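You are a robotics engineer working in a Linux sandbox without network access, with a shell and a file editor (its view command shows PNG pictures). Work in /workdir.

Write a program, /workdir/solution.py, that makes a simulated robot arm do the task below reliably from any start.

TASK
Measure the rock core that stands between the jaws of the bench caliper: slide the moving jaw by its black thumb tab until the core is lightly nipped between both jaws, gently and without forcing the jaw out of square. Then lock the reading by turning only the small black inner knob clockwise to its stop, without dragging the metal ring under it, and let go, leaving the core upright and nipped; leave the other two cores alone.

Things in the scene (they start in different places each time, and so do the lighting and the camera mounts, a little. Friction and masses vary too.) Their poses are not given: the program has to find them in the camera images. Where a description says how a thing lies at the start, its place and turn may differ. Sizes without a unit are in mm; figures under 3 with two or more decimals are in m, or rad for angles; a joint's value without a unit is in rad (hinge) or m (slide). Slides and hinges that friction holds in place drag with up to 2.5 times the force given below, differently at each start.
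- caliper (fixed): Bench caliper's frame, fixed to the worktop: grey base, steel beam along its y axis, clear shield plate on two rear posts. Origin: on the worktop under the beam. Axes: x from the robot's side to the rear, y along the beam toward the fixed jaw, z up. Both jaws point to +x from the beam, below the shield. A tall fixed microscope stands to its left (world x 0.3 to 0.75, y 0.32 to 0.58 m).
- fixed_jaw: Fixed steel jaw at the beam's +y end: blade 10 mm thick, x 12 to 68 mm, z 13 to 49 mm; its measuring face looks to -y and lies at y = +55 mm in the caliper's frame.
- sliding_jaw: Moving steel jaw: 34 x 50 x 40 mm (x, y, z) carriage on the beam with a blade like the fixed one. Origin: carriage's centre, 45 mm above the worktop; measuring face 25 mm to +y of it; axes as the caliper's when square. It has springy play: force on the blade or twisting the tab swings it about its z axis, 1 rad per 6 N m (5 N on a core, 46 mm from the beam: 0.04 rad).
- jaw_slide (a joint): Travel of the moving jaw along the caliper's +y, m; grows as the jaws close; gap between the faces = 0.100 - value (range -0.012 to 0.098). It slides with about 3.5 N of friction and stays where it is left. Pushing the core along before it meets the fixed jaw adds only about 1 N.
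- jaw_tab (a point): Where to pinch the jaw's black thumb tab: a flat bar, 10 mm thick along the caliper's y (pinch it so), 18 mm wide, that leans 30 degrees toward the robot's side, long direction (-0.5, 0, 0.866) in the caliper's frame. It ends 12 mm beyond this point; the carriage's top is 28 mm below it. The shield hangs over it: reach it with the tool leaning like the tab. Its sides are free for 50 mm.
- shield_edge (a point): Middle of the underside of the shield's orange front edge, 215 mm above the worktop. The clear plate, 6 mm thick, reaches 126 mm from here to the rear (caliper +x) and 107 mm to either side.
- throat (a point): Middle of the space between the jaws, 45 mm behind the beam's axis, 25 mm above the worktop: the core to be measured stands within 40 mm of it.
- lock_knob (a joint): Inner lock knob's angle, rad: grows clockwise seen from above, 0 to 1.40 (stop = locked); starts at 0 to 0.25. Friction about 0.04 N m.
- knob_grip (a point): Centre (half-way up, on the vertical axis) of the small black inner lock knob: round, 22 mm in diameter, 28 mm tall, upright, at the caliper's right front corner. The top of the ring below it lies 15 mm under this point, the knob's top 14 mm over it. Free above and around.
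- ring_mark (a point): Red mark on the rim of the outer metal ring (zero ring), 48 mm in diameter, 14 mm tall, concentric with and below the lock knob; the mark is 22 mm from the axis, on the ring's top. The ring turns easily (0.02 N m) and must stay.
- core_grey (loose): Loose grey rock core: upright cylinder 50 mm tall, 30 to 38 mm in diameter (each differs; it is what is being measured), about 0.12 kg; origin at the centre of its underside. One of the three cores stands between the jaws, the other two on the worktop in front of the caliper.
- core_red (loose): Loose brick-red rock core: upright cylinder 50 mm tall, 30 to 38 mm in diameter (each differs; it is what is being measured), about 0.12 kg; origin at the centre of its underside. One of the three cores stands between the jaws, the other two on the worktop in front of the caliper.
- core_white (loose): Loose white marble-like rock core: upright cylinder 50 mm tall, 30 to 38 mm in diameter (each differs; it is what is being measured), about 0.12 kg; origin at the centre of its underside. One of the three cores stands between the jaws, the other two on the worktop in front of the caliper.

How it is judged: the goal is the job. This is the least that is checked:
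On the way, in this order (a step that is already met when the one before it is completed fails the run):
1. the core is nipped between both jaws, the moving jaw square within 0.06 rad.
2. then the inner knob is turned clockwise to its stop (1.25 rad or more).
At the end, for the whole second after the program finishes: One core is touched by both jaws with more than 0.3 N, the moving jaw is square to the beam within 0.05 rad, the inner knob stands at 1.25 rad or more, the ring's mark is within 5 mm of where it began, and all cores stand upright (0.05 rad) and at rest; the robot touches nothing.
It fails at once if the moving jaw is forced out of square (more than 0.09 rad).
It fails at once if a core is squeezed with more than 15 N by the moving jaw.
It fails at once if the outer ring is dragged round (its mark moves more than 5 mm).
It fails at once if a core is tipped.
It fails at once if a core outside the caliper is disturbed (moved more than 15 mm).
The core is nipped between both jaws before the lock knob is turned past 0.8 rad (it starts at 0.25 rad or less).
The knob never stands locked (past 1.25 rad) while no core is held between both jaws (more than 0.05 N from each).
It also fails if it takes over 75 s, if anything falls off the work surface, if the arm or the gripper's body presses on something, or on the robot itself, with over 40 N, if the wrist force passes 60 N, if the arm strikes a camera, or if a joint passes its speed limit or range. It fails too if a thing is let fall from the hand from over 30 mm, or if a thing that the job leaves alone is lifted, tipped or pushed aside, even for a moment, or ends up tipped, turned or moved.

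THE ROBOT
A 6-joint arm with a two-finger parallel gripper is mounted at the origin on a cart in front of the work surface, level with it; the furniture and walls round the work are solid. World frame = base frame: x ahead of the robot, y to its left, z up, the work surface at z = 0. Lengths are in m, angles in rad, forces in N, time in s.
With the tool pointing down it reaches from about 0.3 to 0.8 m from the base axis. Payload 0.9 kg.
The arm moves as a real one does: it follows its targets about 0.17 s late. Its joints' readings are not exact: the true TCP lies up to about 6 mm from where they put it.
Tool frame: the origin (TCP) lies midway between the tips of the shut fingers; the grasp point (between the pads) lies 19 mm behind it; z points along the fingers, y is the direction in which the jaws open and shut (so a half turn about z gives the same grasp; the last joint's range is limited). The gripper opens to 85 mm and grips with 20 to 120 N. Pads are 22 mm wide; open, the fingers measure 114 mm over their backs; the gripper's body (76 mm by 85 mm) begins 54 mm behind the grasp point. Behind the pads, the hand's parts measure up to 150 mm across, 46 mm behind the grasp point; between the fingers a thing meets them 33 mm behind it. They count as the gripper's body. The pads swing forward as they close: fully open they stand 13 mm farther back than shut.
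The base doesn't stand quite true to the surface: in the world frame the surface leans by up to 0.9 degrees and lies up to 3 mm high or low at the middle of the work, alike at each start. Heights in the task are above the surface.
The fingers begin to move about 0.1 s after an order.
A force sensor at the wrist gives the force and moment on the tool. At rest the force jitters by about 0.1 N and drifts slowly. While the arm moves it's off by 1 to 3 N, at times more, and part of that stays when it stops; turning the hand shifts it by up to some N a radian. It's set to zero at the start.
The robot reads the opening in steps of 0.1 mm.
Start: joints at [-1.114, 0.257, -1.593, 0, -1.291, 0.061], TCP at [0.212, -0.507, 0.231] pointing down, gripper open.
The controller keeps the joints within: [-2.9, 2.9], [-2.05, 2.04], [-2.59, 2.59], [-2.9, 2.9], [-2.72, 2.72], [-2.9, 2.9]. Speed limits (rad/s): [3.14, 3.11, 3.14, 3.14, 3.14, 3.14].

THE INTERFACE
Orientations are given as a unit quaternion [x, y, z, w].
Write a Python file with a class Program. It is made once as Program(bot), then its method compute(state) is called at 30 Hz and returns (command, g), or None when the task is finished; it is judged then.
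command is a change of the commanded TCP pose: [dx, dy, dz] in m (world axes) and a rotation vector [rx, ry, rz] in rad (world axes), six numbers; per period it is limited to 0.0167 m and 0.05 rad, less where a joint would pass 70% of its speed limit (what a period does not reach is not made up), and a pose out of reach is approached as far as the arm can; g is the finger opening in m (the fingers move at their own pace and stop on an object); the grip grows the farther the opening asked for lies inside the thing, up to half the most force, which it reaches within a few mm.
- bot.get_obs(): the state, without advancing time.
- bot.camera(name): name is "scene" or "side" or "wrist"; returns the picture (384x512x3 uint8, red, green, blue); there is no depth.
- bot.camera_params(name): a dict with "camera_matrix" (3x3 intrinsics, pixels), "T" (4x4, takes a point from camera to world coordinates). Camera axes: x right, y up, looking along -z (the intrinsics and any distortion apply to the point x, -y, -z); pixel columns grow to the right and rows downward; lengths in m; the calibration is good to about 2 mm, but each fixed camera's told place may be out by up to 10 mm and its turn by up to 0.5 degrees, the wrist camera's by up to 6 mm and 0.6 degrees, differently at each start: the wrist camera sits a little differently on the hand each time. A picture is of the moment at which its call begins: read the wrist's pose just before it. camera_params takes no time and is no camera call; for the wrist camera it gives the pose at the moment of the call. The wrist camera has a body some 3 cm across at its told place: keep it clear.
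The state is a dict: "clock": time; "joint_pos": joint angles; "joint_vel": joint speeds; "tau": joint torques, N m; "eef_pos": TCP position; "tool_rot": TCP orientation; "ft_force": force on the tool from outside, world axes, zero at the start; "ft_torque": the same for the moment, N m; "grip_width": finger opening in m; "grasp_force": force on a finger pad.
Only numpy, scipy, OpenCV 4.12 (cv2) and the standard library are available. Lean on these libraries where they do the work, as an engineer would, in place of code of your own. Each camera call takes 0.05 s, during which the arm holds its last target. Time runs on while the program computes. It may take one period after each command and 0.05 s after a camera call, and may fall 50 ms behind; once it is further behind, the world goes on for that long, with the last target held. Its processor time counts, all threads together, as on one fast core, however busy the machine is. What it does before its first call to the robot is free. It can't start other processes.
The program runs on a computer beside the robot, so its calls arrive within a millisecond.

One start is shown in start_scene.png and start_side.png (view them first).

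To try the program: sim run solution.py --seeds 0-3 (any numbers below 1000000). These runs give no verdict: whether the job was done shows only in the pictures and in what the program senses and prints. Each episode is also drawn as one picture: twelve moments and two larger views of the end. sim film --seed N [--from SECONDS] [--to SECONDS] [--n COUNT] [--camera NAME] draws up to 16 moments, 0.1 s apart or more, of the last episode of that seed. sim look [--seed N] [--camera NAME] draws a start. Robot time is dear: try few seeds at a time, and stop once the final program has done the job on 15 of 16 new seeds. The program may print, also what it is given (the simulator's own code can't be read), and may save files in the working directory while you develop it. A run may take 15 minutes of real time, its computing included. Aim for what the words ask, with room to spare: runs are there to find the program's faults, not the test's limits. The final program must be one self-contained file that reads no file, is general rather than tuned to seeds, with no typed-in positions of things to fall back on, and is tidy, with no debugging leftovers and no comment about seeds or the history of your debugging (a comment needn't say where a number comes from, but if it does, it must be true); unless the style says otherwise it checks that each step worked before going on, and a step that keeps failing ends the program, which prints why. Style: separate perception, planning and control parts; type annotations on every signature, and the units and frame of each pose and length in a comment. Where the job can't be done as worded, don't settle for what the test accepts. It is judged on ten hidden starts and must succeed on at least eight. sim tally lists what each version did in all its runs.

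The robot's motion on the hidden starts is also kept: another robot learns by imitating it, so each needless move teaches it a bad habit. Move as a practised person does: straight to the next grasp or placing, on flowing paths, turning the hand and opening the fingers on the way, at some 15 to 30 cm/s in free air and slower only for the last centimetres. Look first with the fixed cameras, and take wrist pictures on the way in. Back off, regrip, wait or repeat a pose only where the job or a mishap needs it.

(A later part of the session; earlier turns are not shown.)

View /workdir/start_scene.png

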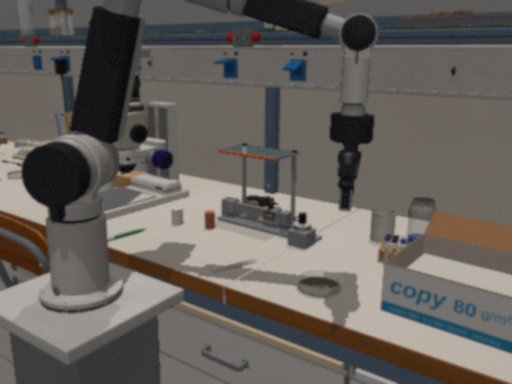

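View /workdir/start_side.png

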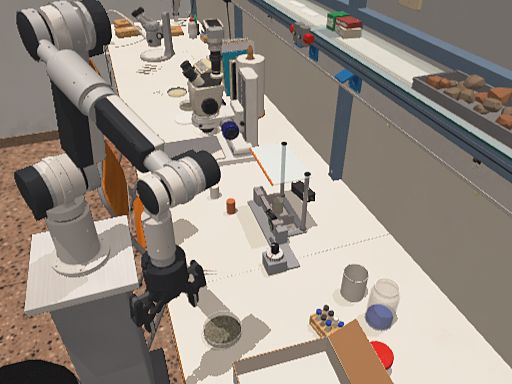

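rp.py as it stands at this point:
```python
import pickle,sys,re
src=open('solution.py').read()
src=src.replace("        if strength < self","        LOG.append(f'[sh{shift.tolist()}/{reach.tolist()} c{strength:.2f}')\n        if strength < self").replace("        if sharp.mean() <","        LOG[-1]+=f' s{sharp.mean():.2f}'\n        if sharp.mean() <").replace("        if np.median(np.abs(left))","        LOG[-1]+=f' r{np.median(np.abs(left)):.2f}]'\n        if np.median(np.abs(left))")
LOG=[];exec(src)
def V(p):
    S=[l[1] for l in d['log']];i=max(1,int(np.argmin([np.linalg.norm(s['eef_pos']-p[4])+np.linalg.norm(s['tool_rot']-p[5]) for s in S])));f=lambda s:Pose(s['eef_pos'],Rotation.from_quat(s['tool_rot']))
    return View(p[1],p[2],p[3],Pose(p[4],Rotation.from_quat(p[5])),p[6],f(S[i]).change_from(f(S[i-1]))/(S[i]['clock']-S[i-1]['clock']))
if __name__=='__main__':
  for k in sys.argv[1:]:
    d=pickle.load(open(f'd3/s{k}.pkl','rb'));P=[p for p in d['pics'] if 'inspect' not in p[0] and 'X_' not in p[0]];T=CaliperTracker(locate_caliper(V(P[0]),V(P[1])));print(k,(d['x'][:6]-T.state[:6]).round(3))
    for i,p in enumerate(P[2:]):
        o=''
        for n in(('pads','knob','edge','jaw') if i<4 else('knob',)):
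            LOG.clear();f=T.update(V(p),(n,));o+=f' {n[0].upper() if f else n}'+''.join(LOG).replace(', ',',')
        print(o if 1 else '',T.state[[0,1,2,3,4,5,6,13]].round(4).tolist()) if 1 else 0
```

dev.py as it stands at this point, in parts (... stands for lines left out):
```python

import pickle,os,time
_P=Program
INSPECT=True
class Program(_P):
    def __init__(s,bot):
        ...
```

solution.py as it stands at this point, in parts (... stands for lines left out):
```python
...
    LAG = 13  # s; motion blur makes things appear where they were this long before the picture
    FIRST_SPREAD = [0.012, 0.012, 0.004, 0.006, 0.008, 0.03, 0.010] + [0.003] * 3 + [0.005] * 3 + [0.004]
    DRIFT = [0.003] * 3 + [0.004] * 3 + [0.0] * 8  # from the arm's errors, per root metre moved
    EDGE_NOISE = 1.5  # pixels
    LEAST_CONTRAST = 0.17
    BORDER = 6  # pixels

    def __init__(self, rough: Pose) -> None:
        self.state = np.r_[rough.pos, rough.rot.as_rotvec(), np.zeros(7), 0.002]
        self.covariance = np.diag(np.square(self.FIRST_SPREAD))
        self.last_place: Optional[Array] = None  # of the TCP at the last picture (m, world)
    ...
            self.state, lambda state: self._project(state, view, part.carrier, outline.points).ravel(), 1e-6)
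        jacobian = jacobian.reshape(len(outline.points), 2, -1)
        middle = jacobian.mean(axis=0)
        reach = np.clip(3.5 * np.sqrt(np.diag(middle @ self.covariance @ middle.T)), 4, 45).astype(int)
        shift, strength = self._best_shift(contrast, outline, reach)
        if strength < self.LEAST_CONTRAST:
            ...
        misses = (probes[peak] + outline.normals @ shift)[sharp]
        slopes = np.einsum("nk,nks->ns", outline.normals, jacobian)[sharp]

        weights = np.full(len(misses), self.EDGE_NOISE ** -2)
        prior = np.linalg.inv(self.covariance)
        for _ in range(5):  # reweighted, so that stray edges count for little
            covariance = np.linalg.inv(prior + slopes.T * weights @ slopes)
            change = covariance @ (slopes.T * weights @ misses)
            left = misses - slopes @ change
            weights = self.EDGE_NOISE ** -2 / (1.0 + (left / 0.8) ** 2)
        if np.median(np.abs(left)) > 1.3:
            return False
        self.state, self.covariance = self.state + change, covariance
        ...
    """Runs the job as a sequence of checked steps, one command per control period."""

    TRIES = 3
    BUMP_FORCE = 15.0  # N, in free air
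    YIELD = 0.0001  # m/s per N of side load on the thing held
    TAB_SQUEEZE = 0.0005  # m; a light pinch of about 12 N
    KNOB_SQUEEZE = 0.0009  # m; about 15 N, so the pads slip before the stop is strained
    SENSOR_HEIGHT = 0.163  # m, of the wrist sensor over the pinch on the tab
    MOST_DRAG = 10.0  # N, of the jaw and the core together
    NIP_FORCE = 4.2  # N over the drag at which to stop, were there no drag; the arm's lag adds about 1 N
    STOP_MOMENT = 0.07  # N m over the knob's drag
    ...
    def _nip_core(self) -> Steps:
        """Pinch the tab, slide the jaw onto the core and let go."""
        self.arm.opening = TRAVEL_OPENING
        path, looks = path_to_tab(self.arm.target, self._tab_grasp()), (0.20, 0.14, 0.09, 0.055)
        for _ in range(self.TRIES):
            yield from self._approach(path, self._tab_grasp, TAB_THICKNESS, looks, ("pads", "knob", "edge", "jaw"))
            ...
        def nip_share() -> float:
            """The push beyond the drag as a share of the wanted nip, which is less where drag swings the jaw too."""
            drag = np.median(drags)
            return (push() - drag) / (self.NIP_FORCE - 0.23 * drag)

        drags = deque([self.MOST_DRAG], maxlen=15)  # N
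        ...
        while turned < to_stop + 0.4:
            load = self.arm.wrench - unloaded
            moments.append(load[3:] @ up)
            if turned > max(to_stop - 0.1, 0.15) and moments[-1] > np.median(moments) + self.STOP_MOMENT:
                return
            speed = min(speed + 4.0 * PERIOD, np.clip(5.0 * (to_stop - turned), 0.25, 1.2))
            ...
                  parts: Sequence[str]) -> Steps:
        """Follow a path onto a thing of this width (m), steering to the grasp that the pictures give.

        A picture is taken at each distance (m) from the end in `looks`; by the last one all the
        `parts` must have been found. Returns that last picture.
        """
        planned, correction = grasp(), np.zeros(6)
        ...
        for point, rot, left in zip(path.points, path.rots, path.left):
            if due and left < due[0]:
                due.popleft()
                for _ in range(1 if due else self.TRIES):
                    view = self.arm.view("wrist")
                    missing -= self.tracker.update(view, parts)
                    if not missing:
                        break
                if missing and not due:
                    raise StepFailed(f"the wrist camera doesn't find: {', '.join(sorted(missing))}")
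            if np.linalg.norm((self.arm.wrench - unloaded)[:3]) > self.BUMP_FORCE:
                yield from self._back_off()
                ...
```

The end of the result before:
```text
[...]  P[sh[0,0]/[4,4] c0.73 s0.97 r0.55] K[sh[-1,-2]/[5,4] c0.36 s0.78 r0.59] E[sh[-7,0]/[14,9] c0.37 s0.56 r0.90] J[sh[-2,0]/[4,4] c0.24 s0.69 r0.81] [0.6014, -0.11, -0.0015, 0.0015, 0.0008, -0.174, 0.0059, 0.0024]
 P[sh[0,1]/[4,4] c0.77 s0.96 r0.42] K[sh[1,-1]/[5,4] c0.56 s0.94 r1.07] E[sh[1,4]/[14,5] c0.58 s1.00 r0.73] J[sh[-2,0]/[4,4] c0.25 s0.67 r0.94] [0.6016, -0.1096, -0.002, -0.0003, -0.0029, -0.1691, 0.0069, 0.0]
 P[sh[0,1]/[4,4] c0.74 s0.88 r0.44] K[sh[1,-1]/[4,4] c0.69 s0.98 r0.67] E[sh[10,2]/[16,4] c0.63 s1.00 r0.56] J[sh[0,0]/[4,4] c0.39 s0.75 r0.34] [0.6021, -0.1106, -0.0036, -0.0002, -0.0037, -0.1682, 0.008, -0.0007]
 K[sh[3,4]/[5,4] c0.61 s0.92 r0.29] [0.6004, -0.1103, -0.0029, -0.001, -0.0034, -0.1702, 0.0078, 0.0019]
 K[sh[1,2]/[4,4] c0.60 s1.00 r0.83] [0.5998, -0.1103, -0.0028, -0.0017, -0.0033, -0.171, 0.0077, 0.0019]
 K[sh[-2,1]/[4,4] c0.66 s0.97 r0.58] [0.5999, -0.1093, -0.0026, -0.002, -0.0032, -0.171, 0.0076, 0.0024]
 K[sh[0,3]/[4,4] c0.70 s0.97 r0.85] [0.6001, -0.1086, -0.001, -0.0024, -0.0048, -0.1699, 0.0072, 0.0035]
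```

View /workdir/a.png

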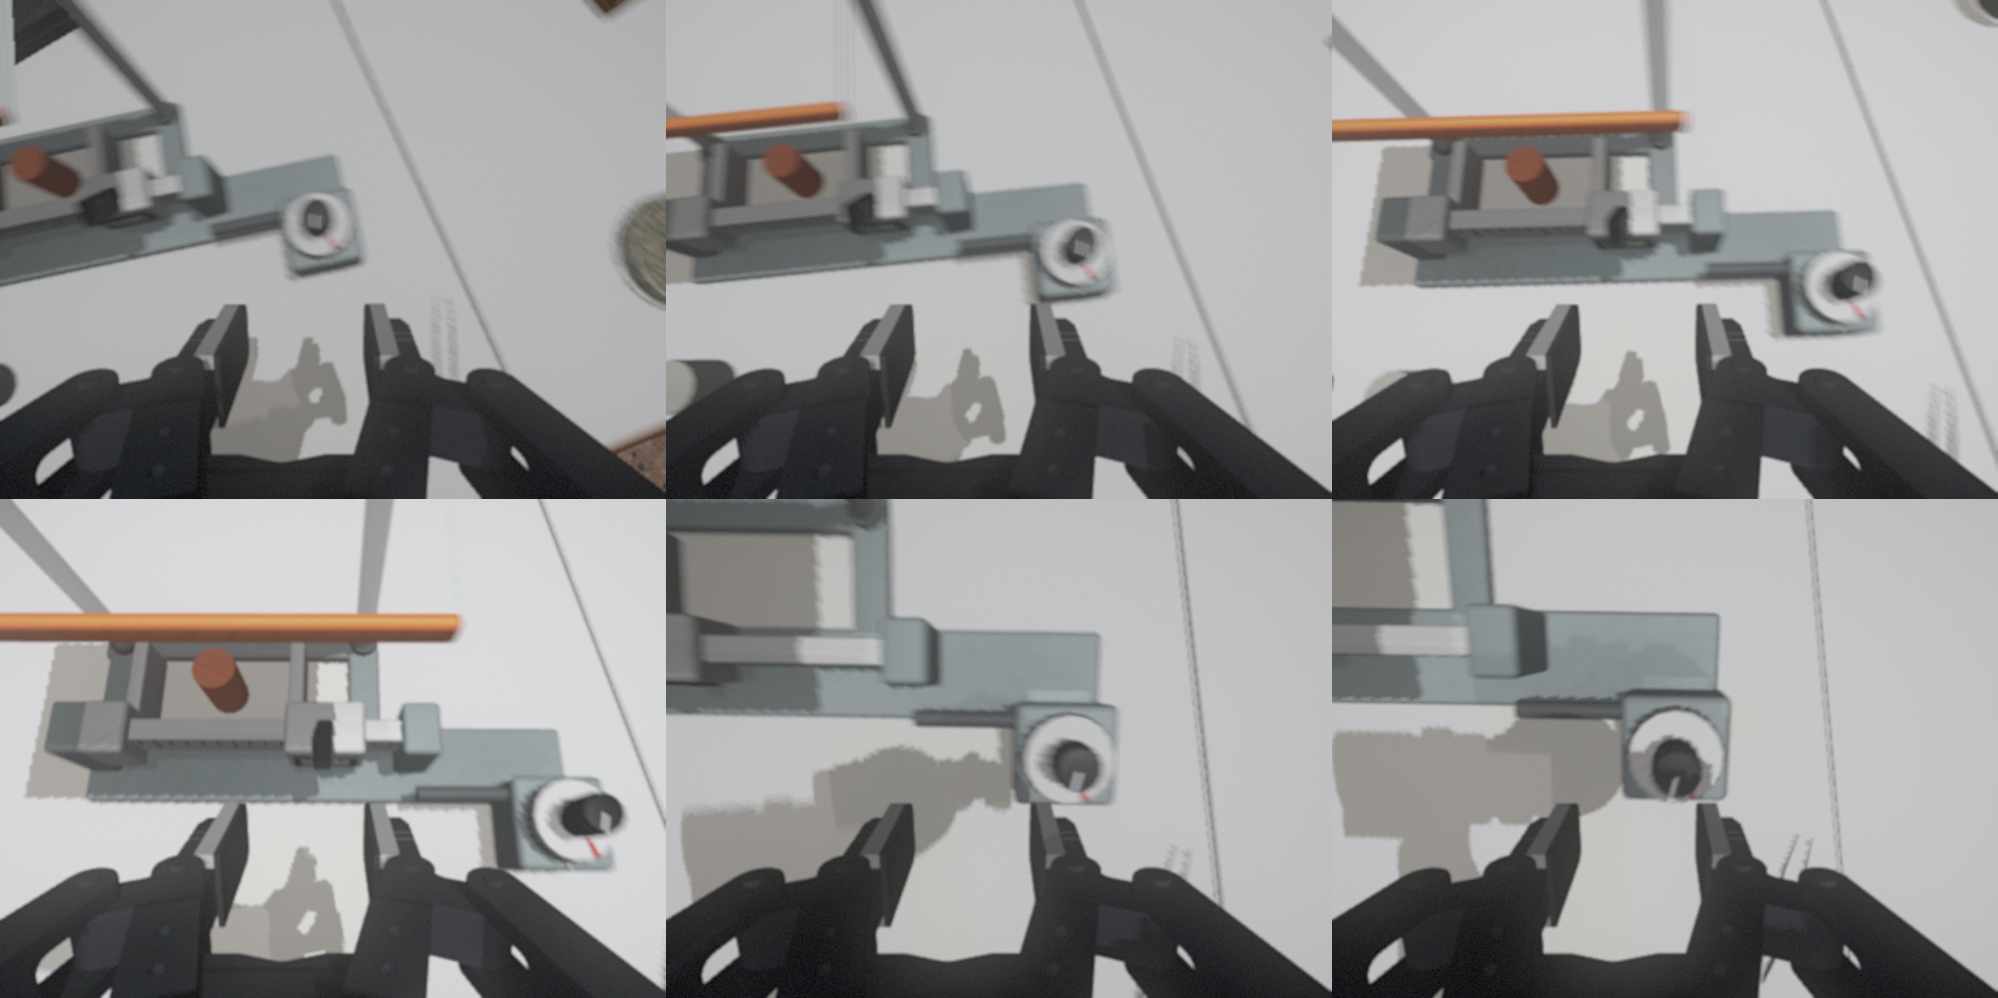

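```bash
cd /workdir; python3 - <<'E'
s=open('p1.py').read()
s=s.replace("    EDGE_NOISE = 1.5  # pixels\n","    EDGE_NOISE = 1.5  # pixels, in a sharp picture\n    BLUR_TIME = 0.015  # s; a part's motion in the picture over this time adds to that noise\n")
s=s.replace('middle.T)), 4, 45)','middle.T)), 6, 45)')
s=s.replace('''        weights = np.full(len(misses), self.EDGE_NOISE ** -2)
''','''        noise = np.hypot(self.EDGE_NOISE, self.BLUR_TIME * np.linalg.norm(middle[:, self.LAG]))
        weights = np.full(len(misses), noise ** -2)
''').replace('weights = self.EDGE_NOISE ** -2 / (1.0 + (left / 0.8) ** 2)','weights = 1.0 / (noise ** 2 + (2.0 * left) ** 2)').replace('np.abs(left)) > 1.3','np.abs(left)) > min(0.9 * noise, 2.0)').replace('LEAST_CONTRAST = 0.17','LEAST_CONTRAST = 0.15').replace('+ [0.004]\n','+ [0.005]\n').replace('np.zeros(7), 0.002]','np.zeros(7), 0.003]')
open('p1.py','w').write(s)
s=open('p3.py').read()
s=s.replace('(0.20, 0.14, 0.09, 0.055)','(0.16, 0.10, 0.06, 0.03)')
s=s.replace("range(1 if due else self.TRIES)","range(self.TRIES if left < self.SURE_BY else 1)").replace("if missing and not due:","if missing and left < self.SURE_BY:")
s=s.replace('''in `looks`; by the last one all the
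        `parts` must have been found. Returns that last picture.''','''in `looks`. The hand doesn't go in
        close unless all the `parts` have been found. Returns the last picture.''')
s=s.replace("    BUMP_FORCE","    SURE_BY = 0.07  # m from a grasp; nearer, the hand goes on only if the camera has found its target\n    BUMP_FORCE",1)
s=s.replace('max(to_stop - 0.1, 0.15)','max(to_stop / 2, 0.15)').replace('0.23 * drag','0.21 * drag').replace('MOST_DRAG = 10.0  # N, of the jaw and the core together','MOST_DRAG = 11.0  # N, of the jaw and the core together, as the wrist reads it')
open('p3.py','w').write(s)
E
cat p1.py p2.py p3.py > solution.py; python3 rp.py 17 15; cat solution.py dev.py > exp.py; sed -i 's/^INSPECT=True/INSPECT=False/' exp.py; sim run exp.py --seeds 15-15 | grep -v drawn; sim run exp.py --seeds 17-18 | grep -v drawn; python3 rp.py 18 19 20; python3 sw2.py 18 19 20
```

```bash
cd /workdir; cat solution.py; awk 'length>120{print FILENAME": "FNR}' solution.py
```

```text
17 [ 0.006  0.015 -0.     0.004 -0.003  0.024]
 P[sh[-12,3]/[24,25] c0.58 s0.95 r0.48] K[sh[-19,-5]/[45,45] c0.49 s0.75 r1.32] edge J[sh[-4,3]/[36,16] c0.24 s0.91 r0.83] [0.5454, 0.079, -0.0007, 0.0001, -0.0005, -0.1675, 0.004, 0.0041]
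 P[sh[0,0]/[6,6] c0.65 s0.91 r0.52] K[sh[-3,-2]/[8,6] c0.48 s0.67 r1.51] edge J[sh[0,-1]/[6,6] c0.19 s0.64 r0.47] [0.5466, 0.0803, -0.0021, 0.0009, -0.001, -0.1634, 0.0039, 0.0047]
 P[sh[0,0]/[6,6] c0.71 s0.93 r0.46] K[sh[1,-1]/[8,6] c0.54 s0.89 r1.79] E[sh[-20,0]/[20,14] c0.49 s1.00 r0.32] J[sh[3,-1]/[6,6] c0.18 s0.68 r0.70] [0.5466, 0.0797, -0.0014, 0.0014, -0.0024, -0.1621, 0.0025, 0.0066]
 P[sh[0,-2]/[6,6] c0.68 s0.92 r0.54] K[sh[2,-1]/[7,6] c0.73 s0.90 r0.97] E[sh[5,0]/[25,8] c0.50 s1.00 r0.19] J[sh[4,0]/[6,6] c0.31 s0.84 r0.60] [0.546, 0.0776, -0.0014, 0.0029, -0.0016, -0.1611, 0.0017, 0.0127]
 K[sh[-2,1]/[8,6] c0.66 s0.92 r0.94] [0.546, 0.0786, -0.0011, 0.0028, -0.0023, -0.1612, 0.001, 0.0112]
 K[sh[0,1]/[6,6] c0.59 s0.91 r0.89] [0.546, 0.0791, -0.0009, 0.0026, -0.0026, -0.1611, 0.0008, 0.0109]
 K[sh[1,2]/[6,6] c0.55 s0.88 r0.75] [0.5454, 0.0787, -0.0007, 0.0026, -0.0027, -0.1615, 0.0008, 0.0105]
 K[sh[1,0]/[6,6] c0.67 s0.97 r0.57] [0.5452, 0.079, -0.0005, 0.0032, -0.0027, -0.1615, 0.0008, 0.0109]
15 [ 0.014  0.004 -0.001 -0.002 -0.005 -0.   ]
 P[sh[5,10]/[24,25] c0.75 s0.96 r0.40] K[sh[-11,-11]/[45,45] c0.47 s0.63 r0.42] edge J[sh[-6,0]/[34,18] c0.32 s0.83 r0.45] [0.5988, -0.1095, 0.0004, 0.0003, -0.0, -0.1689, 0.0042, 0.0034]
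 P[sh[0,0]/[6,6] c0.73 s0.97 r0.51] K[sh[-1,-1]/[8,7] c0.35 s0.84 r0.64] E[sh[-2,-1]/[19,12] c0.40 s0.53 r0.80] J[sh[-1,0]/[7,6] c0.23 s0.65 r0.67] [0.6001, -0.1097, -0.0002, 0.0006, 0.0006, -0.1707, 0.0052, 0.0038]
 P[sh[0,1]/[6,6] c0.77 s0.96 r0.46] K[sh[1,-1]/[8,6] c0.56 s0.83 r0.97] E[sh[-17,3]/[19,11] c0.61 s1.00 r0.90] J[sh[-2,-1]/[6,6] c0.26 s0.67 r0.70] [0.601, -0.1104, -0.002, 0.0003, -0.0028, -0.1688, 0.0076, 0.0032]
 P[sh[0,1]/[6,6] c0.74 s0.88 r0.43] K[sh[1,-1]/[7,6] c0.70 s0.95 r0.75] E[sh[4,1]/[24,7] c0.65 s1.00 r0.40] J[sh[0,0]/[6,6] c0.38 s0.71 r0.25] [0.6016, -0.1116, -0.0037, -0.0012, -0.0028, -0.1695, 0.009, 0.0035]
 K[sh[0,3]/[7,6] c0.61 s0.86 r1.03] [0.6009, -0.1107, -0.0031, -0.002, -0.0031, -0.1711, 0.0083, 0.0043]
 K[sh[0,2]/[6,6] c0.59 s0.97 r1.12] [0.6003, -0.1103, -0.0026, -0.0027, -0.0034, -0.1717, 0.008, 0.0043]
 K[sh[-2,1]/[6,6] c0.66 s0.97 r0.77] [0.6002, -0.1093, -0.0021, -0.0034, -0.0037, -0.1715, 0.0075, 0.0043]
 K[sh[0,3]/[6,6] c0.70 s0.97 r0.67] [0.6002, -0.1086, -0.0007, -0.0039, -0.0049, -0.1704, 0.0071, 0.0055]
seed 15: ran (16.57 s)
  peaks (forces smoothed over 0.04 s; joint_speed as a share of its limit): {'wrist_N': 12.03, 'joint_speed': 0.48}
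  printed:
    Core nipped and knob locked at 1.39 rad.
    t=15.2 jkp ejkp ejkp ejp k k k k [0.5451, 0.079, -0.0013, 0.0016, -0.0011, -0.1614, 0.0723, 0.005, 0.0004, -0.0024, 0.0034, -0.001, 0.0012, 0.0116]
    log 18
1 run
seed 17: ran (15.77 s)
  peaks (forces smoothed over 0.04 s; joint_speed as a share of its limit): {'wrist_N': 29.07, 'joint_speed': 0.37}
  printed:
    Core nipped and knob locked at 1.41 rad.
    t=14.4 jkp ejkp ejkp ejp k k k k [0.5507, -0.0609, -0.0008, -0.0002, -0.0048, -0.0363, 0.0728, 0.0012, -0.0022, -0.0044, 0.0021, 0.0047, 0.0037, 0.0013]
    log 19
seed 18: ran (16.73 s)
  peaks (forces smoothed over 0.04 s; joint_speed as a share of its limit): {'wrist_N': 12.29, 'joint_speed': 0.48}
  printed:
    Core nipped and knob locked at 1.41 rad.
    t=15.4 jkp ejkp ejkp ejp k k k k [0.5649, 0.0818, -0.0016, -0.0011, -0.007, -0.1511, 0.0727, -0.001, 0.0044, -0.0024, 0.0022, 0.0016, 0.0015, 0.0057]
    log 20
2 run
18 [ 0.006  0.014 -0.001  0.002 -0.001  0.023]
 P[sh[-12,3]/[24,25] c0.59 s0.93 r0.50] K[sh[-20,-7]/[45,45] c0.48 s0.73 r1.07] edge J[sh[-2,4]/[37,15] c0.19 s0.81 r0.50] [0.5462, 0.0817, -0.0014, -0.0001, -0.0003, -0.1589, 0.0016, 0.0044]
 P[sh[0,0]/[6,6] c0.70 s0.95 r0.50] K[sh[0,-1]/[8,7] c0.50 s0.82 r1.24] E[sh[6,0]/[23,14] c0.49 s1.00 r0.26] J[sh[0,0]/[6,6] c0.16 s0.65 r0.79] [0.5467, 0.0818, -0.0022, 0.0003, -0.001, -0.1571, 0.002, 0.0044]
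 P[sh[0,0]/[6,6] c0.71 s0.95 r0.48] K[sh[4,0]/[8,6] c0.69 s0.95 r1.26] E[sh[15,-1]/[26,9] c0.44 s1.00 r0.25] J[sh[5,0]/[6,6] c0.28 s0.87 r0.53] [0.546, 0.0787, -0.0016, 0.0017, -0.0009, -0.1601, 0.0007, 0.0126]
 P[sh[0,-1]/[6,6] c0.64 s0.91 r0.54] knob E[sh[-10,-1]/[31,10] c0.49 s1.00 r0.47] J[sh[0,0]/[6,6] c0.35 s0.83 r0.34] [0.5458, 0.0787, -0.0013, 0.0007, -0.0009, -0.1604, 0.0004, 0.0134]
 K[sh[-1,0]/[8,6] c0.67 s0.89 r0.62] [0.5459, 0.0795, -0.0012, 0.0007, -0.0014, -0.1603, -0.0001, 0.0121]
 K[sh[0,0]/[6,6] c0.59 s0.90 r0.74] [0.546, 0.0796, -0.0012, 0.0006, -0.0014, -0.1604, -0.0002, 0.0121]
 K[sh[2,2]/[6,6] c0.56 s0.94 r1.00] [0.5454, 0.0788, -0.0012, 0.0006, -0.0013, -0.1609, 0.0, 0.0114]
 K[sh[1,0]/[6,6] c0.69 s0.97 r0.68] [0.5451, 0.079, -0.0013, 0.0016, -0.0011, -0.1614, 0.0001, 0.0116]
19 [ 0.01   0.008 -0.001 -0.    -0.005  0.006]
 P[sh[-2,-3]/[24,25] c0.71 s0.99 r0.41] K[sh[-9,-9]/[45,45] c0.88 s1.00 r0.41] edge J[sh[-1,-1]/[36,16] c0.53 s0.98 r0.25] [0.5502, -0.0631, -0.0, 0.0003, 0.0001, -0.0384, 0.001, 0.0035]
 P[sh[0,0]/[6,6] c0.80 s0.95 r0.49] K[sh[1,-1]/[7,7] c0.89 s0.97 r0.56] E[sh[4,1]/[22,14] c0.65 s1.00 r0.70] J[sh[0,0]/[6,6] c0.43 s0.93 r0.30] [0.5503, -0.063, -0.0011, 0.0004, -0.0012, -0.0355, 0.0016, 0.0035]
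 P[sh[0,-3]/[6,6] c0.74 s0.95 r0.75] K[sh[1,-1]/[7,6] c0.89 s0.95 r0.53] E[sh[4,0]/[25,9] c0.69 s1.00 r0.30] J[sh[-2,-1]/[6,6] c0.36 s0.84 r0.39] [0.552, -0.0635, -0.0029, -0.0002, -0.0023, -0.0363, 0.0036, 0.0016]
 P[sh[0,-2]/[6,6] c0.68 s0.88 r0.57] knob E[sh[2,0]/[28,10] c0.64 s1.00 r0.24] J[sh[-1,0]/[6,6] c0.43 s0.86 r0.47] [0.5516, -0.0627, -0.0022, 0.0012, -0.0028, -0.0343, 0.0035, 0.0012]
 K[sh[0,1]/[7,6] c0.89 s1.00 r0.69] [0.5514, -0.0625, -0.0021, 0.0007, -0.0031, -0.0353, 0.0032, 0.0015]
 K[sh[-2,2]/[6,6] c0.91 s1.00 r0.79] [0.5509, -0.0616, -0.0015, -0.0, -0.0039, -0.0361, 0.0027, 0.0011]
 K[sh[-1,1]/[6,6] c0.85 s1.00 r0.56] [0.5507, -0.0611, -0.0011, -0.0006, -0.0042, -0.0364, 0.0025, 0.001]
 K[sh[0,1]/[6,6] c0.76 s1.00 r0.55] [0.5507, -0.0609, -0.0008, -0.0002, -0.0048, -0.0363, 0.0024, 0.0013]
20 [ 0.004 -0.002 -0.002 -0.001 -0.007  0.015]
 P[sh[3,12]/[24,25] c0.76 s1.00 r0.34] K[sh[1,-9]/[45,45] c0.82 s1.00 r0.88] edge J[sh[-3,1]/[36,15] c0.40 s0.98 r0.36] [0.566, 0.0824, -0.0008, 0.0004, -0.0004, -0.1517, 0.0021, 0.0032]
 P[sh[0,2]/[6,6] c0.79 s0.99 r0.37] K[sh[0,0]/[7,6] c0.81 s0.97 r0.91] E[sh[9,3]/[21,13] c0.67 s1.00 r0.49] J[sh[0,0]/[6,6] c0.29 s0.82 r0.37] [0.566, 0.0818, -0.0025, 0.0007, -0.0049, -0.1484, 0.0028, 0.0039]
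 P[sh[0,1]/[6,6] c0.77 s0.99 r0.43] K[sh[1,1]/[7,6] c0.82 s0.93 r0.74] E[sh[-15,1]/[23,8] c0.63 s1.00 r0.58] J[sh[-1,0]/[6,6] c0.39 s0.94 r0.50] [0.5661, 0.081, -0.0033, 0.0004, -0.0061, -0.1502, 0.004, 0.004]
 P[sh[0,1]/[6,6] c0.70 s0.99 r0.43] knob E[sh[4,2]/[29,10] c0.61 s1.00 r0.65] J[sh[-1,0]/[6,6] c0.43 s0.94 r0.53] [0.5656, 0.0816, -0.0032, 0.0006, -0.006, -0.1502, 0.0039, 0.0038]
 K[sh[2,1]/[7,6] c0.81 s0.97 r0.55] [0.5654, 0.081, -0.0031, 0.0002, -0.0058, -0.1508, 0.0042, 0.0053]
 K[sh[0,1]/[6,6] c0.58 s1.00 r0.86] [0.5651, 0.0812, -0.003, -0.0003, -0.0059, -0.1513, 0.0041, 0.0053]
 K[sh[0,2]/[6,6] c0.60 s1.00 r0.54] [0.5648, 0.0814, -0.0024, -0.0009, -0.0061, -0.1516, 0.0039, 0.005]
 K[sh[0,1]/[6,6] c0.61 s1.00 r0.52] [0.5649, 0.0818, -0.0016, -0.0011, -0.007, -0.1511, 0.0037, 0.0057]
18  drag 6.5 end 10.4 max 10.4 gap 27.7 slide [-8. -1.  9.] 11 turn [-3. -5.  8.] Tz 0.08 0.34 grip 12 15
19  drag 6.0 end 10.4 max 10.4 gap 27.2 slide [-21.  -4.  24.] 17 turn [-1. 11. 14.] Tz 0.07 0.32 grip 13 16
20  drag 6.1 end 10.1 max 10.1 gap 27.3 slide [-9. -0.  9.] 11 turn [-4. -0. 10.] Tz 0.04 0.29 grip 13 15
```

```text
"""Nip a rock core in the bench caliper, then turn the lock knob to its stop.

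Units are m, rad, N and s; picture positions are in pixels (column, row).
Frames: "world" is the robot's base, "tool" has its origin at the TCP, and "caliper" has its origin
on the worktop under the beam, x to the rear, y toward the fixed jaw and z up.
"""
from __future__ import annotations

from collections import deque
from dataclasses import dataclass
from typing import Any, Callable, Generator, Optional, Sequence

import cv2
import numpy as np
from scipy.interpolate import BSpline
from scipy.ndimage import map_coordinates
from scipy.optimize import approx_fprime
from scipy.spatial.transform import Rotation

Array = np.ndarray
Command = tuple[Array, float]  # change of the TCP pose (m, rad; world axes), finger opening (m)


class StepFailed(Exception):
    """A step did not work; the message says why."""


@dataclass(frozen=True)
class Pose:
    """A frame within a parent frame."""

    pos: Array  # m, parent frame
    rot: Rotation  # own axes to the parent's

    def apply(self, points: Any) -> Array:
        """Points (m) from this frame to the parent frame."""
        return self.rot.apply(points) + self.pos

    def change_from(self, other: Pose) -> Array:
        """Shift (m) and turn (rad), in the parent's axes, that take another pose to this one."""
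        return np.r_[self.pos - other.pos, (self.rot * other.rot.inv()).as_rotvec()]


def box(xs: Sequence[float], ys: Sequence[float], zs: Sequence[float]) -> Array:
    """Corners (m) of a box with the given bounds (m)."""
    return np.array([[x, y, z] for x in xs for y in ys for z in zs])


# ---------------------------------------------------------------------------------------------
# The caliper's build, in m in the caliper frame
# ---------------------------------------------------------------------------------------------

EDGE_CENTRE = np.array([-0.0235, 0.0, 0.219])  # of the shield's orange edge strip
EDGE_HALF_SIZE = np.array([0.0018, 0.108, 0.0039])
KNOB_CENTRE = np.array([-0.0563, -0.2178, 0.0766])
KNOB_RADIUS, KNOB_HALF_HEIGHT = 0.011, 0.014
KNOB_LINE_HEIGHT = 0.017  # of the raised white line, over the knob's centre
KNOB_STOP = 1.40  # rad, clockwise from above; at 0 the knob's white line points along -x
FULL_GAP = 0.100  # between the jaws at zero travel
CORE_DIAMETERS = (0.030, 0.038)
TAB_THICKNESS = 0.010
# The moving jaw's parts, at zero travel.
TAB_POINT = np.array([-0.0221, -0.070, 0.093])
TAB_ALONG, TAB_ACROSS = np.array([-0.5, 0.0, 0.866]), np.array([0.866, 0.0, 0.5])
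TAB_CORNERS = np.array([TAB_POINT + across * TAB_ACROSS + [0.0, side, 0.0] + along * TAB_ALONG
                        for across in (-0.009, 0.009) for side in (-TAB_THICKNESS / 2, TAB_THICKNESS / 2)
                        for along in (0.012, -(0.028 + 0.5 * across) / 0.866)])
DISPLAY_CORNERS = box([-0.018], [-0.0857, -0.0543], [0.0416, 0.0530])

EDGE_CORNERS = EDGE_CENTRE + box(*np.outer(EDGE_HALF_SIZE, [-1, 1]))
KNOB_RIMS = KNOB_CENTRE + np.array([[KNOB_RADIUS * np.cos(a), KNOB_RADIUS * np.sin(a), z]
                                    for a in np.arange(24) * np.pi / 12
                                    for z in (-KNOB_HALF_HEIGHT, KNOB_HALF_HEIGHT)])


def pad_corners(opening: float, side: int) -> Array:
    """Corners (m, tool frame) of the finger pad on the +y or -y side at an opening (m)."""
    tip = np.sqrt(0.0575 ** 2 - (opening / 2 - 0.0057) ** 2) - 0.0597  # the pads swing on a link
    face = opening / 2 + 0.0004
    return box([-0.011, 0.011], [side * face, side * (face + 0.0061)], [tip, tip - 0.0375])


# ---------------------------------------------------------------------------------------------
# Perception
# ---------------------------------------------------------------------------------------------

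CAMERA_TO_OPTICAL = np.array([1.0, -1.0, -1.0])


@dataclass(frozen=True)
class View:
    """A picture and the robot's state when it was taken."""

    image: Array  # RGB
    intrinsics: Array  # pixels
    camera: Array  # 4x4, camera to world as told (m)
    tool: Pose  # world
    opening: float  # m
    twist: Array  # the TCP's velocity (m/s, rad/s; world axes)

    def on_level(self, pixels: Array, height: float) -> Array:
        """Points (m, world) where the pixels' rays meet the level plane at a height (m, world)."""
        rays = np.c_[pixels, np.ones(len(pixels))] @ np.linalg.inv(self.intrinsics).T
        rays = rays * CAMERA_TO_OPTICAL @ self.camera[:3, :3].T
        return self.camera[:3, 3] + rays * (height - self.camera[2, 3]) / rays[:, 2:]


def shield_edges(view: View) -> list[Array]:
    """Orange strips that could be the shield's edge, each as x, y (m) and yaw (rad) in the world."""
    mask = cv2.inRange(cv2.cvtColor(view.image, cv2.COLOR_RGB2HSV), (5, 115, 65), (20, 255, 255))
    count, labels, stats, _ = cv2.connectedComponentsWithStats(mask)
    found = []
    for label in range(1, count):
        left, top, width, height, area = stats[label]
        if not 20 <= area <= 600:
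            continue
        pixels = np.argwhere(labels[top:top + height, left:left + width] == label)[:, ::-1] + [left, top]
        middle = pixels.mean(axis=0)
        axes = np.linalg.svd(pixels - middle, full_matrices=False)[2]
        along, across = axes @ (pixels - middle).T
        ends = view.on_level(middle + np.outer([along.min(), along.max()], axes[0]), EDGE_CENTRE[2])
        centre, span = ends.mean(axis=0), (ends[1] - ends[0]) * np.sign(ends[1, 1] - ends[0, 1])
        yaw = np.arctan2(-span[0], span[1])
        strip_like = across.std() < 2.0 and abs(np.linalg.norm(span) - 2 * EDGE_HALF_SIZE[1]) < 0.035
        faces_robot = centre[0] > 0.3 and np.hypot(*centre[:2]) < 0.8 and abs(yaw) < 0.7
        if strip_like and faces_robot:
            found.append(np.array([centre[0], centre[1], yaw]))
    return found


def locate_caliper(side: View, scene: View) -> Optional[Pose]:
    """Rough caliper pose (world) from the fixed cameras, or None if they don't single one out."""
    sharp, blurred = shield_edges(side), shield_edges(scene)
    pairs = [(np.linalg.norm((a - b) / [0.06, 0.06, 0.12]), 0.7 * a + 0.3 * b) for a in sharp for b in blurred]
    mismatch, blend = min(pairs, key=lambda pair: pair[0], default=(np.inf, None))
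    candidates = [blend] if mismatch < 1.2 else sharp or blurred
    if len(candidates) != 1:
        return None
    x, y, yaw = candidates[0]
    rot = Rotation.from_euler("z", yaw)
    return Pose(np.array([x, y, EDGE_CENTRE[2]]) - rot.apply(EDGE_CENTRE), rot)


def darkness(image: Array) -> Array:
    """Contrast measure for black parts, alike in light and in shadow."""
    return -np.log(cv2.cvtColor(image, cv2.COLOR_RGB2GRAY).astype(np.float32) + 25.0)


def blackness(image: Array) -> Array:
    """Contrast measure for the knob: linear, so that blur doesn't shift its edge against the bright ring."""
    return cv2.cvtColor(image, cv2.COLOR_RGB2GRAY).astype(np.float32) / -80.0


def orangeness(image: Array) -> Array:
    """Contrast measure for the shield's edge."""
    red, blue = image[..., 0].astype(np.float32), image[..., 2].astype(np.float32)
    return 1.5 * (red - blue) / (red + blue + 20.0)


def sample(picture: Array, pixels: Array) -> Array:
    """A one-channel picture's values at fractional pixels."""
    return map_coordinates(picture, [pixels[..., 1], pixels[..., 0]], order=1, mode="nearest")


@dataclass(frozen=True)
class Shape:
    """A convex piece whose outline shows in the wrist camera."""

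    corners: Array  # m, in the frame of its carrier
    inside: float = 1.0  # +1 if the contrast measure is higher inside the outline, -1 if lower
    shows: Callable[[Array], bool] = lambda normal: True  # by a side's outward normal in the picture


@dataclass(frozen=True)
class Part:
    """Shapes that are looked for together."""

    carrier: str  # what they move with: "tool", "caliper" or "jaw"
    shapes: Sequence[Shape]
    contrast: Callable[[Array], Array] = darkness
    least_seen: float = 0.95  # share of the outline that must lie within the picture


@dataclass(frozen=True)
class Outline:
    """Samples along the expected outline of a part."""

    points: Array  # m, in the frame of the part's carrier
    pixels: Array
    normals: Array  # in the picture, toward the higher contrast measure


class CaliperTracker:
    """Kalman filter that fits the outlines of known parts to wrist pictures.

    The finger pads are fitted too. That calibrates the camera's mount, so the caliper is found
    relative to the fingers and the arm's own errors drop out.
    """

    POSITION, TURN, TRAVEL = slice(0, 3), slice(3, 6), 6  # caliper (m, rad; world), jaw (m)
    MOUNT_SHIFT, MOUNT_TURN = slice(7, 10), slice(10, 13)  # camera's error (m, rad; its own axes)
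    LAG = 13  # s; motion blur makes things appear where they were this long before the picture
    FIRST_SPREAD = [0.012, 0.012, 0.004, 0.006, 0.008, 0.03, 0.010] + [0.003] * 3 + [0.005] * 3 + [0.005]
    DRIFT = [0.003] * 3 + [0.004] * 3 + [0.0] * 8  # from the arm's errors, per root metre moved
    EDGE_NOISE = 1.5  # pixels, in a sharp picture
    BLUR_TIME = 0.015  # s; a part's motion in the picture over this time adds to that noise
    LEAST_CONTRAST = 0.15
    BORDER = 6  # pixels

    def __init__(self, rough: Pose) -> None:
        self.state = np.r_[rough.pos, rough.rot.as_rotvec(), np.zeros(7), 0.003]
        self.covariance = np.diag(np.square(self.FIRST_SPREAD))
        self.last_place: Optional[Array] = None  # of the TCP at the last picture (m, world)

    @property
    def caliper(self) -> Pose:
        """The caliper's pose in the world."""
        return Pose(self.state[self.POSITION].copy(), Rotation.from_rotvec(self.state[self.TURN]))

    @property
    def travel(self) -> float:
        """The moving jaw's travel (m)."""
        return float(self.state[self.TRAVEL])

    def jaw_moved(self, distance: float) -> None:
        """Note that the hand has slid the jaw by about this distance (m)."""
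        self.state[self.TRAVEL] += distance
        self.covariance[self.TRAVEL, self.TRAVEL] += 0.003 ** 2

    def update(self, view: View, wanted: Sequence[str]) -> set[str]:
        """Refine the estimate with the wanted parts; returns those that were found."""
        if self.last_place is not None:
            self.covariance += np.diag(np.square(self.DRIFT)) * np.linalg.norm(view.tool.pos - self.last_place)
        self.last_place = view.tool.pos
        pads = [Shape(pad_corners(view.opening, side), shows=lambda n, s=side: n[1] < -0.9 or n[0] * s < -0.8)
                for side in (-1, 1)]
        jaw = [Shape(TAB_CORNERS, shows=lambda n: n[1] < 0.5), Shape(DISPLAY_CORNERS, inside=-1.0)]
        edge = [Shape(EDGE_CORNERS, shows=lambda n: abs(n[1]) > 0.9)]  # its end smears as the hand moves
        parts = {"pads": Part("tool", pads), "knob": Part("caliper", [Shape(KNOB_RIMS)], blackness),
                 "edge": Part("caliper", edge, orangeness, 0.25), "jaw": Part("jaw", jaw)}
        return {name for name in wanted if self._fit(view, parts[name])}

    def knob_angle(self, view: View) -> Optional[float]:
        """The knob's angle (rad) from the white line on its top, or None if that doesn't show."""
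        angles, radii = np.arange(-0.5, 2.0, 0.02), np.linspace(0.004, 0.009, 8)
        spokes = np.c_[-np.cos(angles), np.sin(angles), np.zeros_like(angles)]
        points = KNOB_CENTRE + [0.0, 0.0, KNOB_LINE_HEIGHT] + radii[:, None, None] * spokes
        pixels = self._project(self.state, view, "caliper", points.reshape(-1, 3))
        light = -sample(darkness(view.image), pixels).reshape(len(radii), -1).mean(axis=0)
        light -= np.median(light)
        if light.max() < 0.25:
            return None
        return float(np.average(angles, weights=np.maximum(light - 0.6 * light.max(), 0.0)))

    def _project(self, state: Array, view: View, carrier: str, points: Array) -> Array:
        """Pixels of points (m) in the frame of the "tool", the "caliper" or its "jaw"."""
        if carrier == "tool":
            world = view.tool.apply(points)
        else:
            slid = points + [0.0, state[self.TRAVEL] if carrier == "jaw" else 0.0, 0.0]
            world = slid @ cv2.Rodrigues(state[self.TURN])[0].T + state[self.POSITION]
            world += state[self.LAG] * (view.twist[:3] + np.cross(view.twist[3:], world - view.tool.pos))
        told = (world - view.camera[:3, 3]) @ view.camera[:3, :3]
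        optical = (told - state[self.MOUNT_SHIFT]) @ cv2.Rodrigues(state[self.MOUNT_TURN])[0] * CAMERA_TO_OPTICAL
        return optical[:, :2] / np.maximum(optical[:, 2:], 0.005) @ view.intrinsics[:2, :2] + view.intrinsics[:2, 2]

    def _outline(self, view: View, part: Part) -> Optional[Outline]:
        """Where a part's outline is expected, or None if too much of it is out of the picture."""
        points, normals = [], []
        for shape in part.shapes:
            corners = self._project(self.state, view, part.carrier, shape.corners)
            hull = cv2.convexHull(corners.astype(np.float32), returnPoints=False).ravel()
            for a, b in zip(hull, np.roll(hull, -1)):
                step = corners[b] - corners[a]
                length = np.linalg.norm(step)
                outward = np.array([step[1], -step[0]]) / length
                if shape.shows(outward):
                    count = int(np.clip(length / 2.5, 1, 16))
                    shares = (np.arange(count)[:, None] + 0.5) / count
                    points.extend(shape.corners[a] + shares * (shape.corners[b] - shape.corners[a]))
                    normals.extend([-shape.inside * outward] * count)
        pixels = self._project(self.state, view, part.carrier, np.array(points))
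        size = np.array(view.image.shape[1::-1])
        seen = np.all((pixels > self.BORDER) & (pixels < size - self.BORDER), axis=1)
        if seen.mean() < part.least_seen:
            return None
        return Outline(np.array(points)[seen], pixels[seen], np.array(normals)[seen])

    def _fit(self, view: View, part: Part) -> bool:
        """Find one part near its expected place and fold it into the estimate."""
        outline = self._outline(view, part)
        if outline is None:
            return False
        contrast = part.contrast(view.image)
        jacobian = approx_fprime(
            self.state, lambda state: self._project(state, view, part.carrier, outline.points).ravel(), 1e-6)
        jacobian = jacobian.reshape(len(outline.points), 2, -1)
        middle = jacobian.mean(axis=0)
        reach = np.clip(3.5 * np.sqrt(np.diag(middle @ self.covariance @ middle.T)), 6, 45).astype(int)
        shift, strength = self._best_shift(contrast, outline, reach)
        if strength < self.LEAST_CONTRAST:
            return False

        probes = np.arange(-3.0, 3.01, 0.1)  # pixels along each normal
        line = outline.pixels + shift + probes[:, None, None] * outline.normals
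        rise = sample(contrast, line + 0.8 * outline.normals) - sample(contrast, line - 0.8 * outline.normals)
< truncated lines 307-382 >
...s: Sequence[Array], goal: Pose, turn: tuple[float, float] = (0.0, 0.0),
                speed: float = 0.28, last_speed: float = 0.06) -> Path:
        """A flowing path from start to goal (world) that rounds the corners (m, world).

        The hand turns from turn[0] m after the start until turn[1] m before the goal. It moves at
        up to `speed` (m/s), and at up to `last_speed` over the last two centimetres.
        """
        acceleration, turn_rate = 0.7, 1.2  # m/s^2, rad/s
        controls = np.array([start.pos, *corners, goal.pos])
        degree = min(2, len(controls) - 1)
        knots = np.r_[[0.0] * degree, np.linspace(0.0, 1.0, len(controls) - degree + 1), [1.0] * degree]
        curve = BSpline(knots, controls, degree)(np.linspace(0.0, 1.0, 400))
        steps = np.linalg.norm(np.diff(curve, axis=0), axis=1)
        done = np.r_[0.0, np.cumsum(steps)]
        left = done[-1] - done
        whole_turn = (goal.rot * start.rot.inv()).as_rotvec()
        turned = smoothstep((done - turn[0]) / (done[-1] - turn[0] - turn[1]))
        cruise = turn_rate / np.maximum(np.linalg.norm(whole_turn) * np.gradient(turned, done), turn_rate / speed)
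        speeds = np.sqrt(np.minimum.reduce([
            cruise ** 2, 2 * acceleration * done, acceleration * left,
            last_speed ** 2 + acceleration * np.maximum(left - 0.02, 0.0)]))
        times = np.r_[0.0, np.cumsum(2 * steps / (speeds[1:] + speeds[:-1]))]
        ticks = np.arange(1, np.ceil(times[-1] / PERIOD) + 1) * PERIOD
        points = np.column_stack([np.interp(ticks, times, axis) for axis in curve.T])
        rots = Rotation.from_rotvec(np.outer(np.interp(ticks, times, turned), whole_turn)) * start.rot
        return Path(points, rots, np.interp(ticks, times, left))


def path_to_tab(start: Pose, grasp: Pose) -> Path:
    """Across the front of the shield and in along the tab (poses in the world)."""
    return Path.through(start, [behind(grasp, 0.17), behind(grasp, 0.04)], grasp, turn=(0.0, 0.09))


def path_to_knob(start: Pose, grasp: Pose, caliper: Pose) -> Path:
    """Off the tab, along the front of the shield, upright beside it, and down (poses in the world)."""
    over_knob = behind(grasp, 0.075)
    corners = [behind(start, 0.06), over_knob + caliper.rot.apply([-0.02, 0.02, 0.0]), behind(grasp, 0.04)]
    return Path.through(start, corners, grasp, turn=(0.08, 0.035), speed=0.18)  # the wrist is nearly straight


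# ---------------------------------------------------------------------------------------------
# Control
# ---------------------------------------------------------------------------------------------

class Arm:
    """The robot's latest state, and the targets that commands have built up."""

    def __init__(self, bot: Any) -> None:
        self.bot = bot
        self.state: dict[str, Any] = bot.get_obs()
        self.twist = np.zeros(6)  # the TCP's velocity (m/s, rad/s; world axes)
        self.target = self.pose  # TCP, world
        self.opening = float(self.state["grip_width"])  # asked for, m

    @property
    def pose(self) -> Pose:
        """The TCP's pose in the world, as the joints give it."""
        return Pose(np.array(self.state["eef_pos"]), Rotation.from_quat(self.state["tool_rot"]))

    @property
    def wrench(self) -> Array:
        """Force (N) and moment (N m) on the tool, world axes."""
        return np.r_[self.state["ft_force"], self.state["ft_torque"]]

    def observe(self, state: dict[str, Any]) -> None:
        """Take in a new state."""
        before, elapsed = self.pose, state["clock"] - self.state["clock"]
        self.state = state
        if elapsed > PERIOD / 2:
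            self.twist = self.pose.change_from(before) / elapsed

    def view(self, camera: str) -> View:
        """Take a picture."""
        self.observe(self.bot.get_obs())
        params = self.bot.camera_params(camera)
        return View(self.bot.camera(camera), np.array(params["camera_matrix"]), np.array(params["T"]),
                    self.pose, self.state["grip_width"], self.twist)

    def command(self, target: Pose) -> Command:
        """The command that makes this pose (world) the TCP's target."""
        change = target.change_from(self.target)
        self.target = target
        return change, self.opening

    def nudge(self, shift: Any = (0.0, 0.0, 0.0), turn: Any = (0.0, 0.0, 0.0)) -> Command:
        """The command that shifts (m) and turns (rad) the target, in world axes."""
        return self.command(Pose(self.target.pos + shift, Rotation.from_rotvec(turn) * self.target.rot))


Steps = Generator[Command, None, Any]


class Program:
    """Runs the job as a sequence of checked steps, one command per control period."""

    TRIES = 3
    SURE_BY = 0.07  # m from a grasp; nearer, the hand goes on only if the camera has found its target
    BUMP_FORCE = 15.0  # N, in free air
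    YIELD = 0.0001  # m/s per N of side load on the thing held
    TAB_SQUEEZE = 0.0005  # m; a light pinch of about 12 N
    KNOB_SQUEEZE = 0.0009  # m; about 15 N, so the pads slip before the stop is strained
    SENSOR_HEIGHT = 0.163  # m, of the wrist sensor over the pinch on the tab
    MOST_DRAG = 11.0  # N, of the jaw and the core together, as the wrist reads it
    NIP_FORCE = 4.2  # N over the drag at which to stop, were there no drag; the arm's lag adds about 1 N
    STOP_MOMENT = 0.07  # N m over the knob's drag

    def __init__(self, bot: Any) -> None:
        self.arm = Arm(bot)
        self.tracker: CaliperTracker
        self.steps = self._job()

    def compute(self, state: dict[str, Any]) -> Optional[Command]:
        """The next command, or None when the job has ended."""
        self.arm.observe(state)
        return next(self.steps, None)

    def _job(self) -> Steps:
        """The whole job; a step that keeps failing ends it."""
        try:
            self.tracker = CaliperTracker(self._find_caliper())
            yield from self._nip_core()
            yield from self._lock_knob()
        except StepFailed as failure:
            print(f"Stopped: {failure}.")
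            yield from self._let_go()

    def _find_caliper(self) -> Pose:
        """The caliper's rough pose (world)."""
        for _ in range(self.TRIES):
            pose = locate_caliper(self.arm.view("side"), self.arm.view("scene"))
            if pose is not None:
                return pose
        raise StepFailed("the fixed cameras don't show the caliper's shield")

    def _tab_grasp(self) -> Pose:
        """TCP pose (world) on the tab, by the latest estimate."""
        return tab_grasp(self.tracker.caliper, self.tracker.travel)

    def _knob_grasp(self) -> Pose:
        """TCP pose (world) on the knob, by the latest estimate."""
        return knob_grasp(self.tracker.caliper)

    def _nip_core(self) -> Steps:
        """Pinch the tab, slide the jaw onto the core and let go."""
        self.arm.opening = TRAVEL_OPENING
        path, looks = path_to_tab(self.arm.target, self._tab_grasp()), (0.16, 0.10, 0.06, 0.03)
        for _ in range(self.TRIES):
            yield from self._approach(path, self._tab_grasp, TAB_THICKNESS, looks, ("pads", "knob", "edge", "jaw"))
            unloaded = self.arm.wrench
            if (yield from self._pinch(TAB_THICKNESS, self.TAB_SQUEEZE)):
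                yield from self._slide_jaw(unloaded)
                yield from self._let_go()
                return
            yield from self._let_go()
            yield from self._back_off()
            path, looks = Path.through(self.arm.target, [], self._tab_grasp()), (np.inf,)
        raise StepFailed("the fingers keep missing the tab")

    def _slide_jaw(self, unloaded: Array) -> Steps:
        """Slide the pinched jaw until the core pushes back, and check that it goes on doing so.

        `unloaded` is the wrench (N, N m; world axes) before the pinch.
        """
        rear, along, _ = self.tracker.caliper.rot.as_matrix().T
        start, first_gap = self.arm.pose.pos, FULL_GAP - self.tracker.travel

        def push() -> float:
            """Force (N) on the tab along the beam, from the wrist moment: the force reading is noisier."""
            return -(self.arm.wrench - unloaded)[3:] @ rear / self.SENSOR_HEIGHT

        def gap(tcp: Pose) -> float:
            """Gap (m) between the jaws with the TCP at this pose (world)."""
            return first_gap - (tcp.pos - start) @ along

        def nip_share() -> float:
            """The push beyond the drag as a share of the wanted nip, which is less where drag swings the jaw too."""
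            drag = np.median(drags)
            return (push() - drag) / (self.NIP_FORCE - 0.21 * drag)

        drags = deque([self.MOST_DRAG], maxlen=15)  # N
        free_gap = CORE_DIAMETERS[1] + 0.002  # down to here no core can be nipped
        speed = 0.0
        while gap(self.arm.pose) > free_gap or nip_share() < 1.0:
            if push() > self.MOST_DRAG + 1.5 * self.NIP_FORCE:
                raise StepFailed("the jaw jams before it reaches the core")
            if gap(self.arm.pose) < CORE_DIAMETERS[0] - 0.008:
                raise StepFailed("no core was felt between the jaws")
            if gap(self.arm.pose) > free_gap:
                drags.append(push())
            speed = min(speed + 0.05 * PERIOD, np.clip(6.0 * (gap(self.arm.target) - free_gap + 0.002), 0.005, 0.05))
            force = (self.arm.wrench - unloaded)[:3]
            yield self.arm.nudge((speed * along + self.YIELD * (force - force @ along * along)) * PERIOD)
        yield from self._wait(0.2)
        if nip_share() < 0.75:
            raise StepFailed("the core gave way instead of being nipped")
        self.tracker.jaw_moved(first_gap - gap(self.arm.pose))

    def _lock_knob(self) -> Steps:
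        """Go to the knob, turn it to its stop, let go and see that it stands there."""
        path = path_to_knob(self.arm.target, self._knob_grasp(), self.tracker.caliper)
        looks: Sequence[float] = (0.12, 0.065, 0.035)
        for _ in range(self.TRIES):
            view = yield from self._approach(path, self._knob_grasp, 2 * KNOB_RADIUS, looks, ("knob",))
            unloaded = self.arm.wrench
            if (yield from self._pinch(2 * KNOB_RADIUS, self.KNOB_SQUEEZE)):
                yield from self._turn_knob(self.tracker.knob_angle(view), unloaded)
            yield from self._let_go()
            yield from self._back_off()
            view = self.arm.view("wrist")
            self.tracker.update(view, ("knob",))
            angle = self.tracker.knob_angle(view)
            if angle is not None and angle > KNOB_STOP - 0.1:
                print(f"Core nipped and knob locked at {angle:.2f} rad.")
                return
            path, looks = Path.through(self.arm.target, [], self._knob_grasp(), turn=(0.0, 0.02)), (np.inf,)
        raise StepFailed("the knob was not seen to stand at its stop")

    def _turn_knob(self, angle: Optional[float], unloaded: Array) -> Steps:
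        """Turn the pinched knob clockwise from its angle (rad, if known) until the stop is felt.

        `unloaded` is the wrench (N, N m; world axes) before the pinch.
        """
        up = self.tracker.caliper.rot.apply([0.0, 0.0, 1.0])
        to_stop = KNOB_STOP - (0.25 if angle is None else angle)
        moments: deque[float] = deque(maxlen=12)
        speed = turned = 0.0
        while turned < to_stop + 0.4:
            load = self.arm.wrench - unloaded
            moments.append(load[3:] @ up)
            if turned > max(to_stop / 2, 0.15) and moments[-1] > np.median(moments) + self.STOP_MOMENT:
                return
            speed = min(speed + 4.0 * PERIOD, np.clip(5.0 * (to_stop - turned), 0.25, 1.2))
            turned += speed * PERIOD
            yield self.arm.nudge(self.YIELD * load[:3] * PERIOD, -speed * PERIOD * up)

    def _approach(self, path: Path, grasp: Callable[[], Pose], width: float, looks: Sequence[float],
                  parts: Sequence[str]) -> Steps:
        """Follow a path onto a thing of this width (m), steering to the grasp that the pictures give.

        A picture is taken at each distance (m) from the end in `looks`. The hand doesn't go in
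        close unless all the `parts` have been found. Returns the last picture.
        """
        planned, correction = grasp(), np.zeros(6)
        due, missing, unloaded = deque(looks), set(parts), self.arm.wrench
        for point, rot, left in zip(path.points, path.rots, path.left):
            if due and left < due[0]:
                due.popleft()
                for _ in range(self.TRIES if left < self.SURE_BY else 1):
                    view = self.arm.view("wrist")
                    missing -= self.tracker.update(view, parts)
                    if not missing:
                        break
                if missing and left < self.SURE_BY:
                    raise StepFailed(f"the wrist camera doesn't find: {', '.join(sorted(missing))}")
            if np.linalg.norm((self.arm.wrench - unloaded)[:3]) > self.BUMP_FORCE:
                yield from self._back_off()
                raise StepFailed("the hand met something on its way")
            if left < 0.012:
                self.arm.opening = width + 0.008
            correction += 0.2 * (grasp().change_from(planned) - correction)
            yield self.arm.command(Pose(point + correction[:3], Rotation.from_rotvec(correction[3:]) * rot))
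        yield from self._wait(0.1)
        return view

    def _pinch(self, width: float, squeeze: float) -> Steps:
        """Close softly to a squeeze (m) inside a thing of this width (m); returns whether it is held."""
        while self.arm.opening > width - squeeze:
            self.arm.opening = max(self.arm.opening - 0.001, width - squeeze)
            yield self.arm.nudge()
        for _ in range(round(0.5 / PERIOD)):
            yield self.arm.nudge()
            if self.arm.state["grasp_force"] > 5.0:
                return abs(self.arm.state["grip_width"] - width) < 0.002
        return False

    def _let_go(self) -> Steps:
        """Open the fingers and wait until they are clear of what they held."""
        clear = min(self.arm.state["grip_width"] + 0.008, TRAVEL_OPENING - 0.002)
        self.arm.opening = TRAVEL_OPENING
        for _ in range(round(0.6 / PERIOD)):
            yield self.arm.nudge()
            if self.arm.state["grip_width"] > clear:
                return

    def _back_off(self) -> Steps:
        """Withdraw along the fingers."""
        here = self.arm.target
        path = Path.through(here, [], Pose(behind(here, 0.06), here.rot), last_speed=0.2)
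        for point in path.points:
            yield self.arm.command(Pose(point, here.rot))

    def _wait(self, duration: float) -> Steps:
        """Hold the target for a time (s) while the arm catches up with it."""
        for _ in range(round(duration / PERIOD)):
            yield self.arm.nudge()
```

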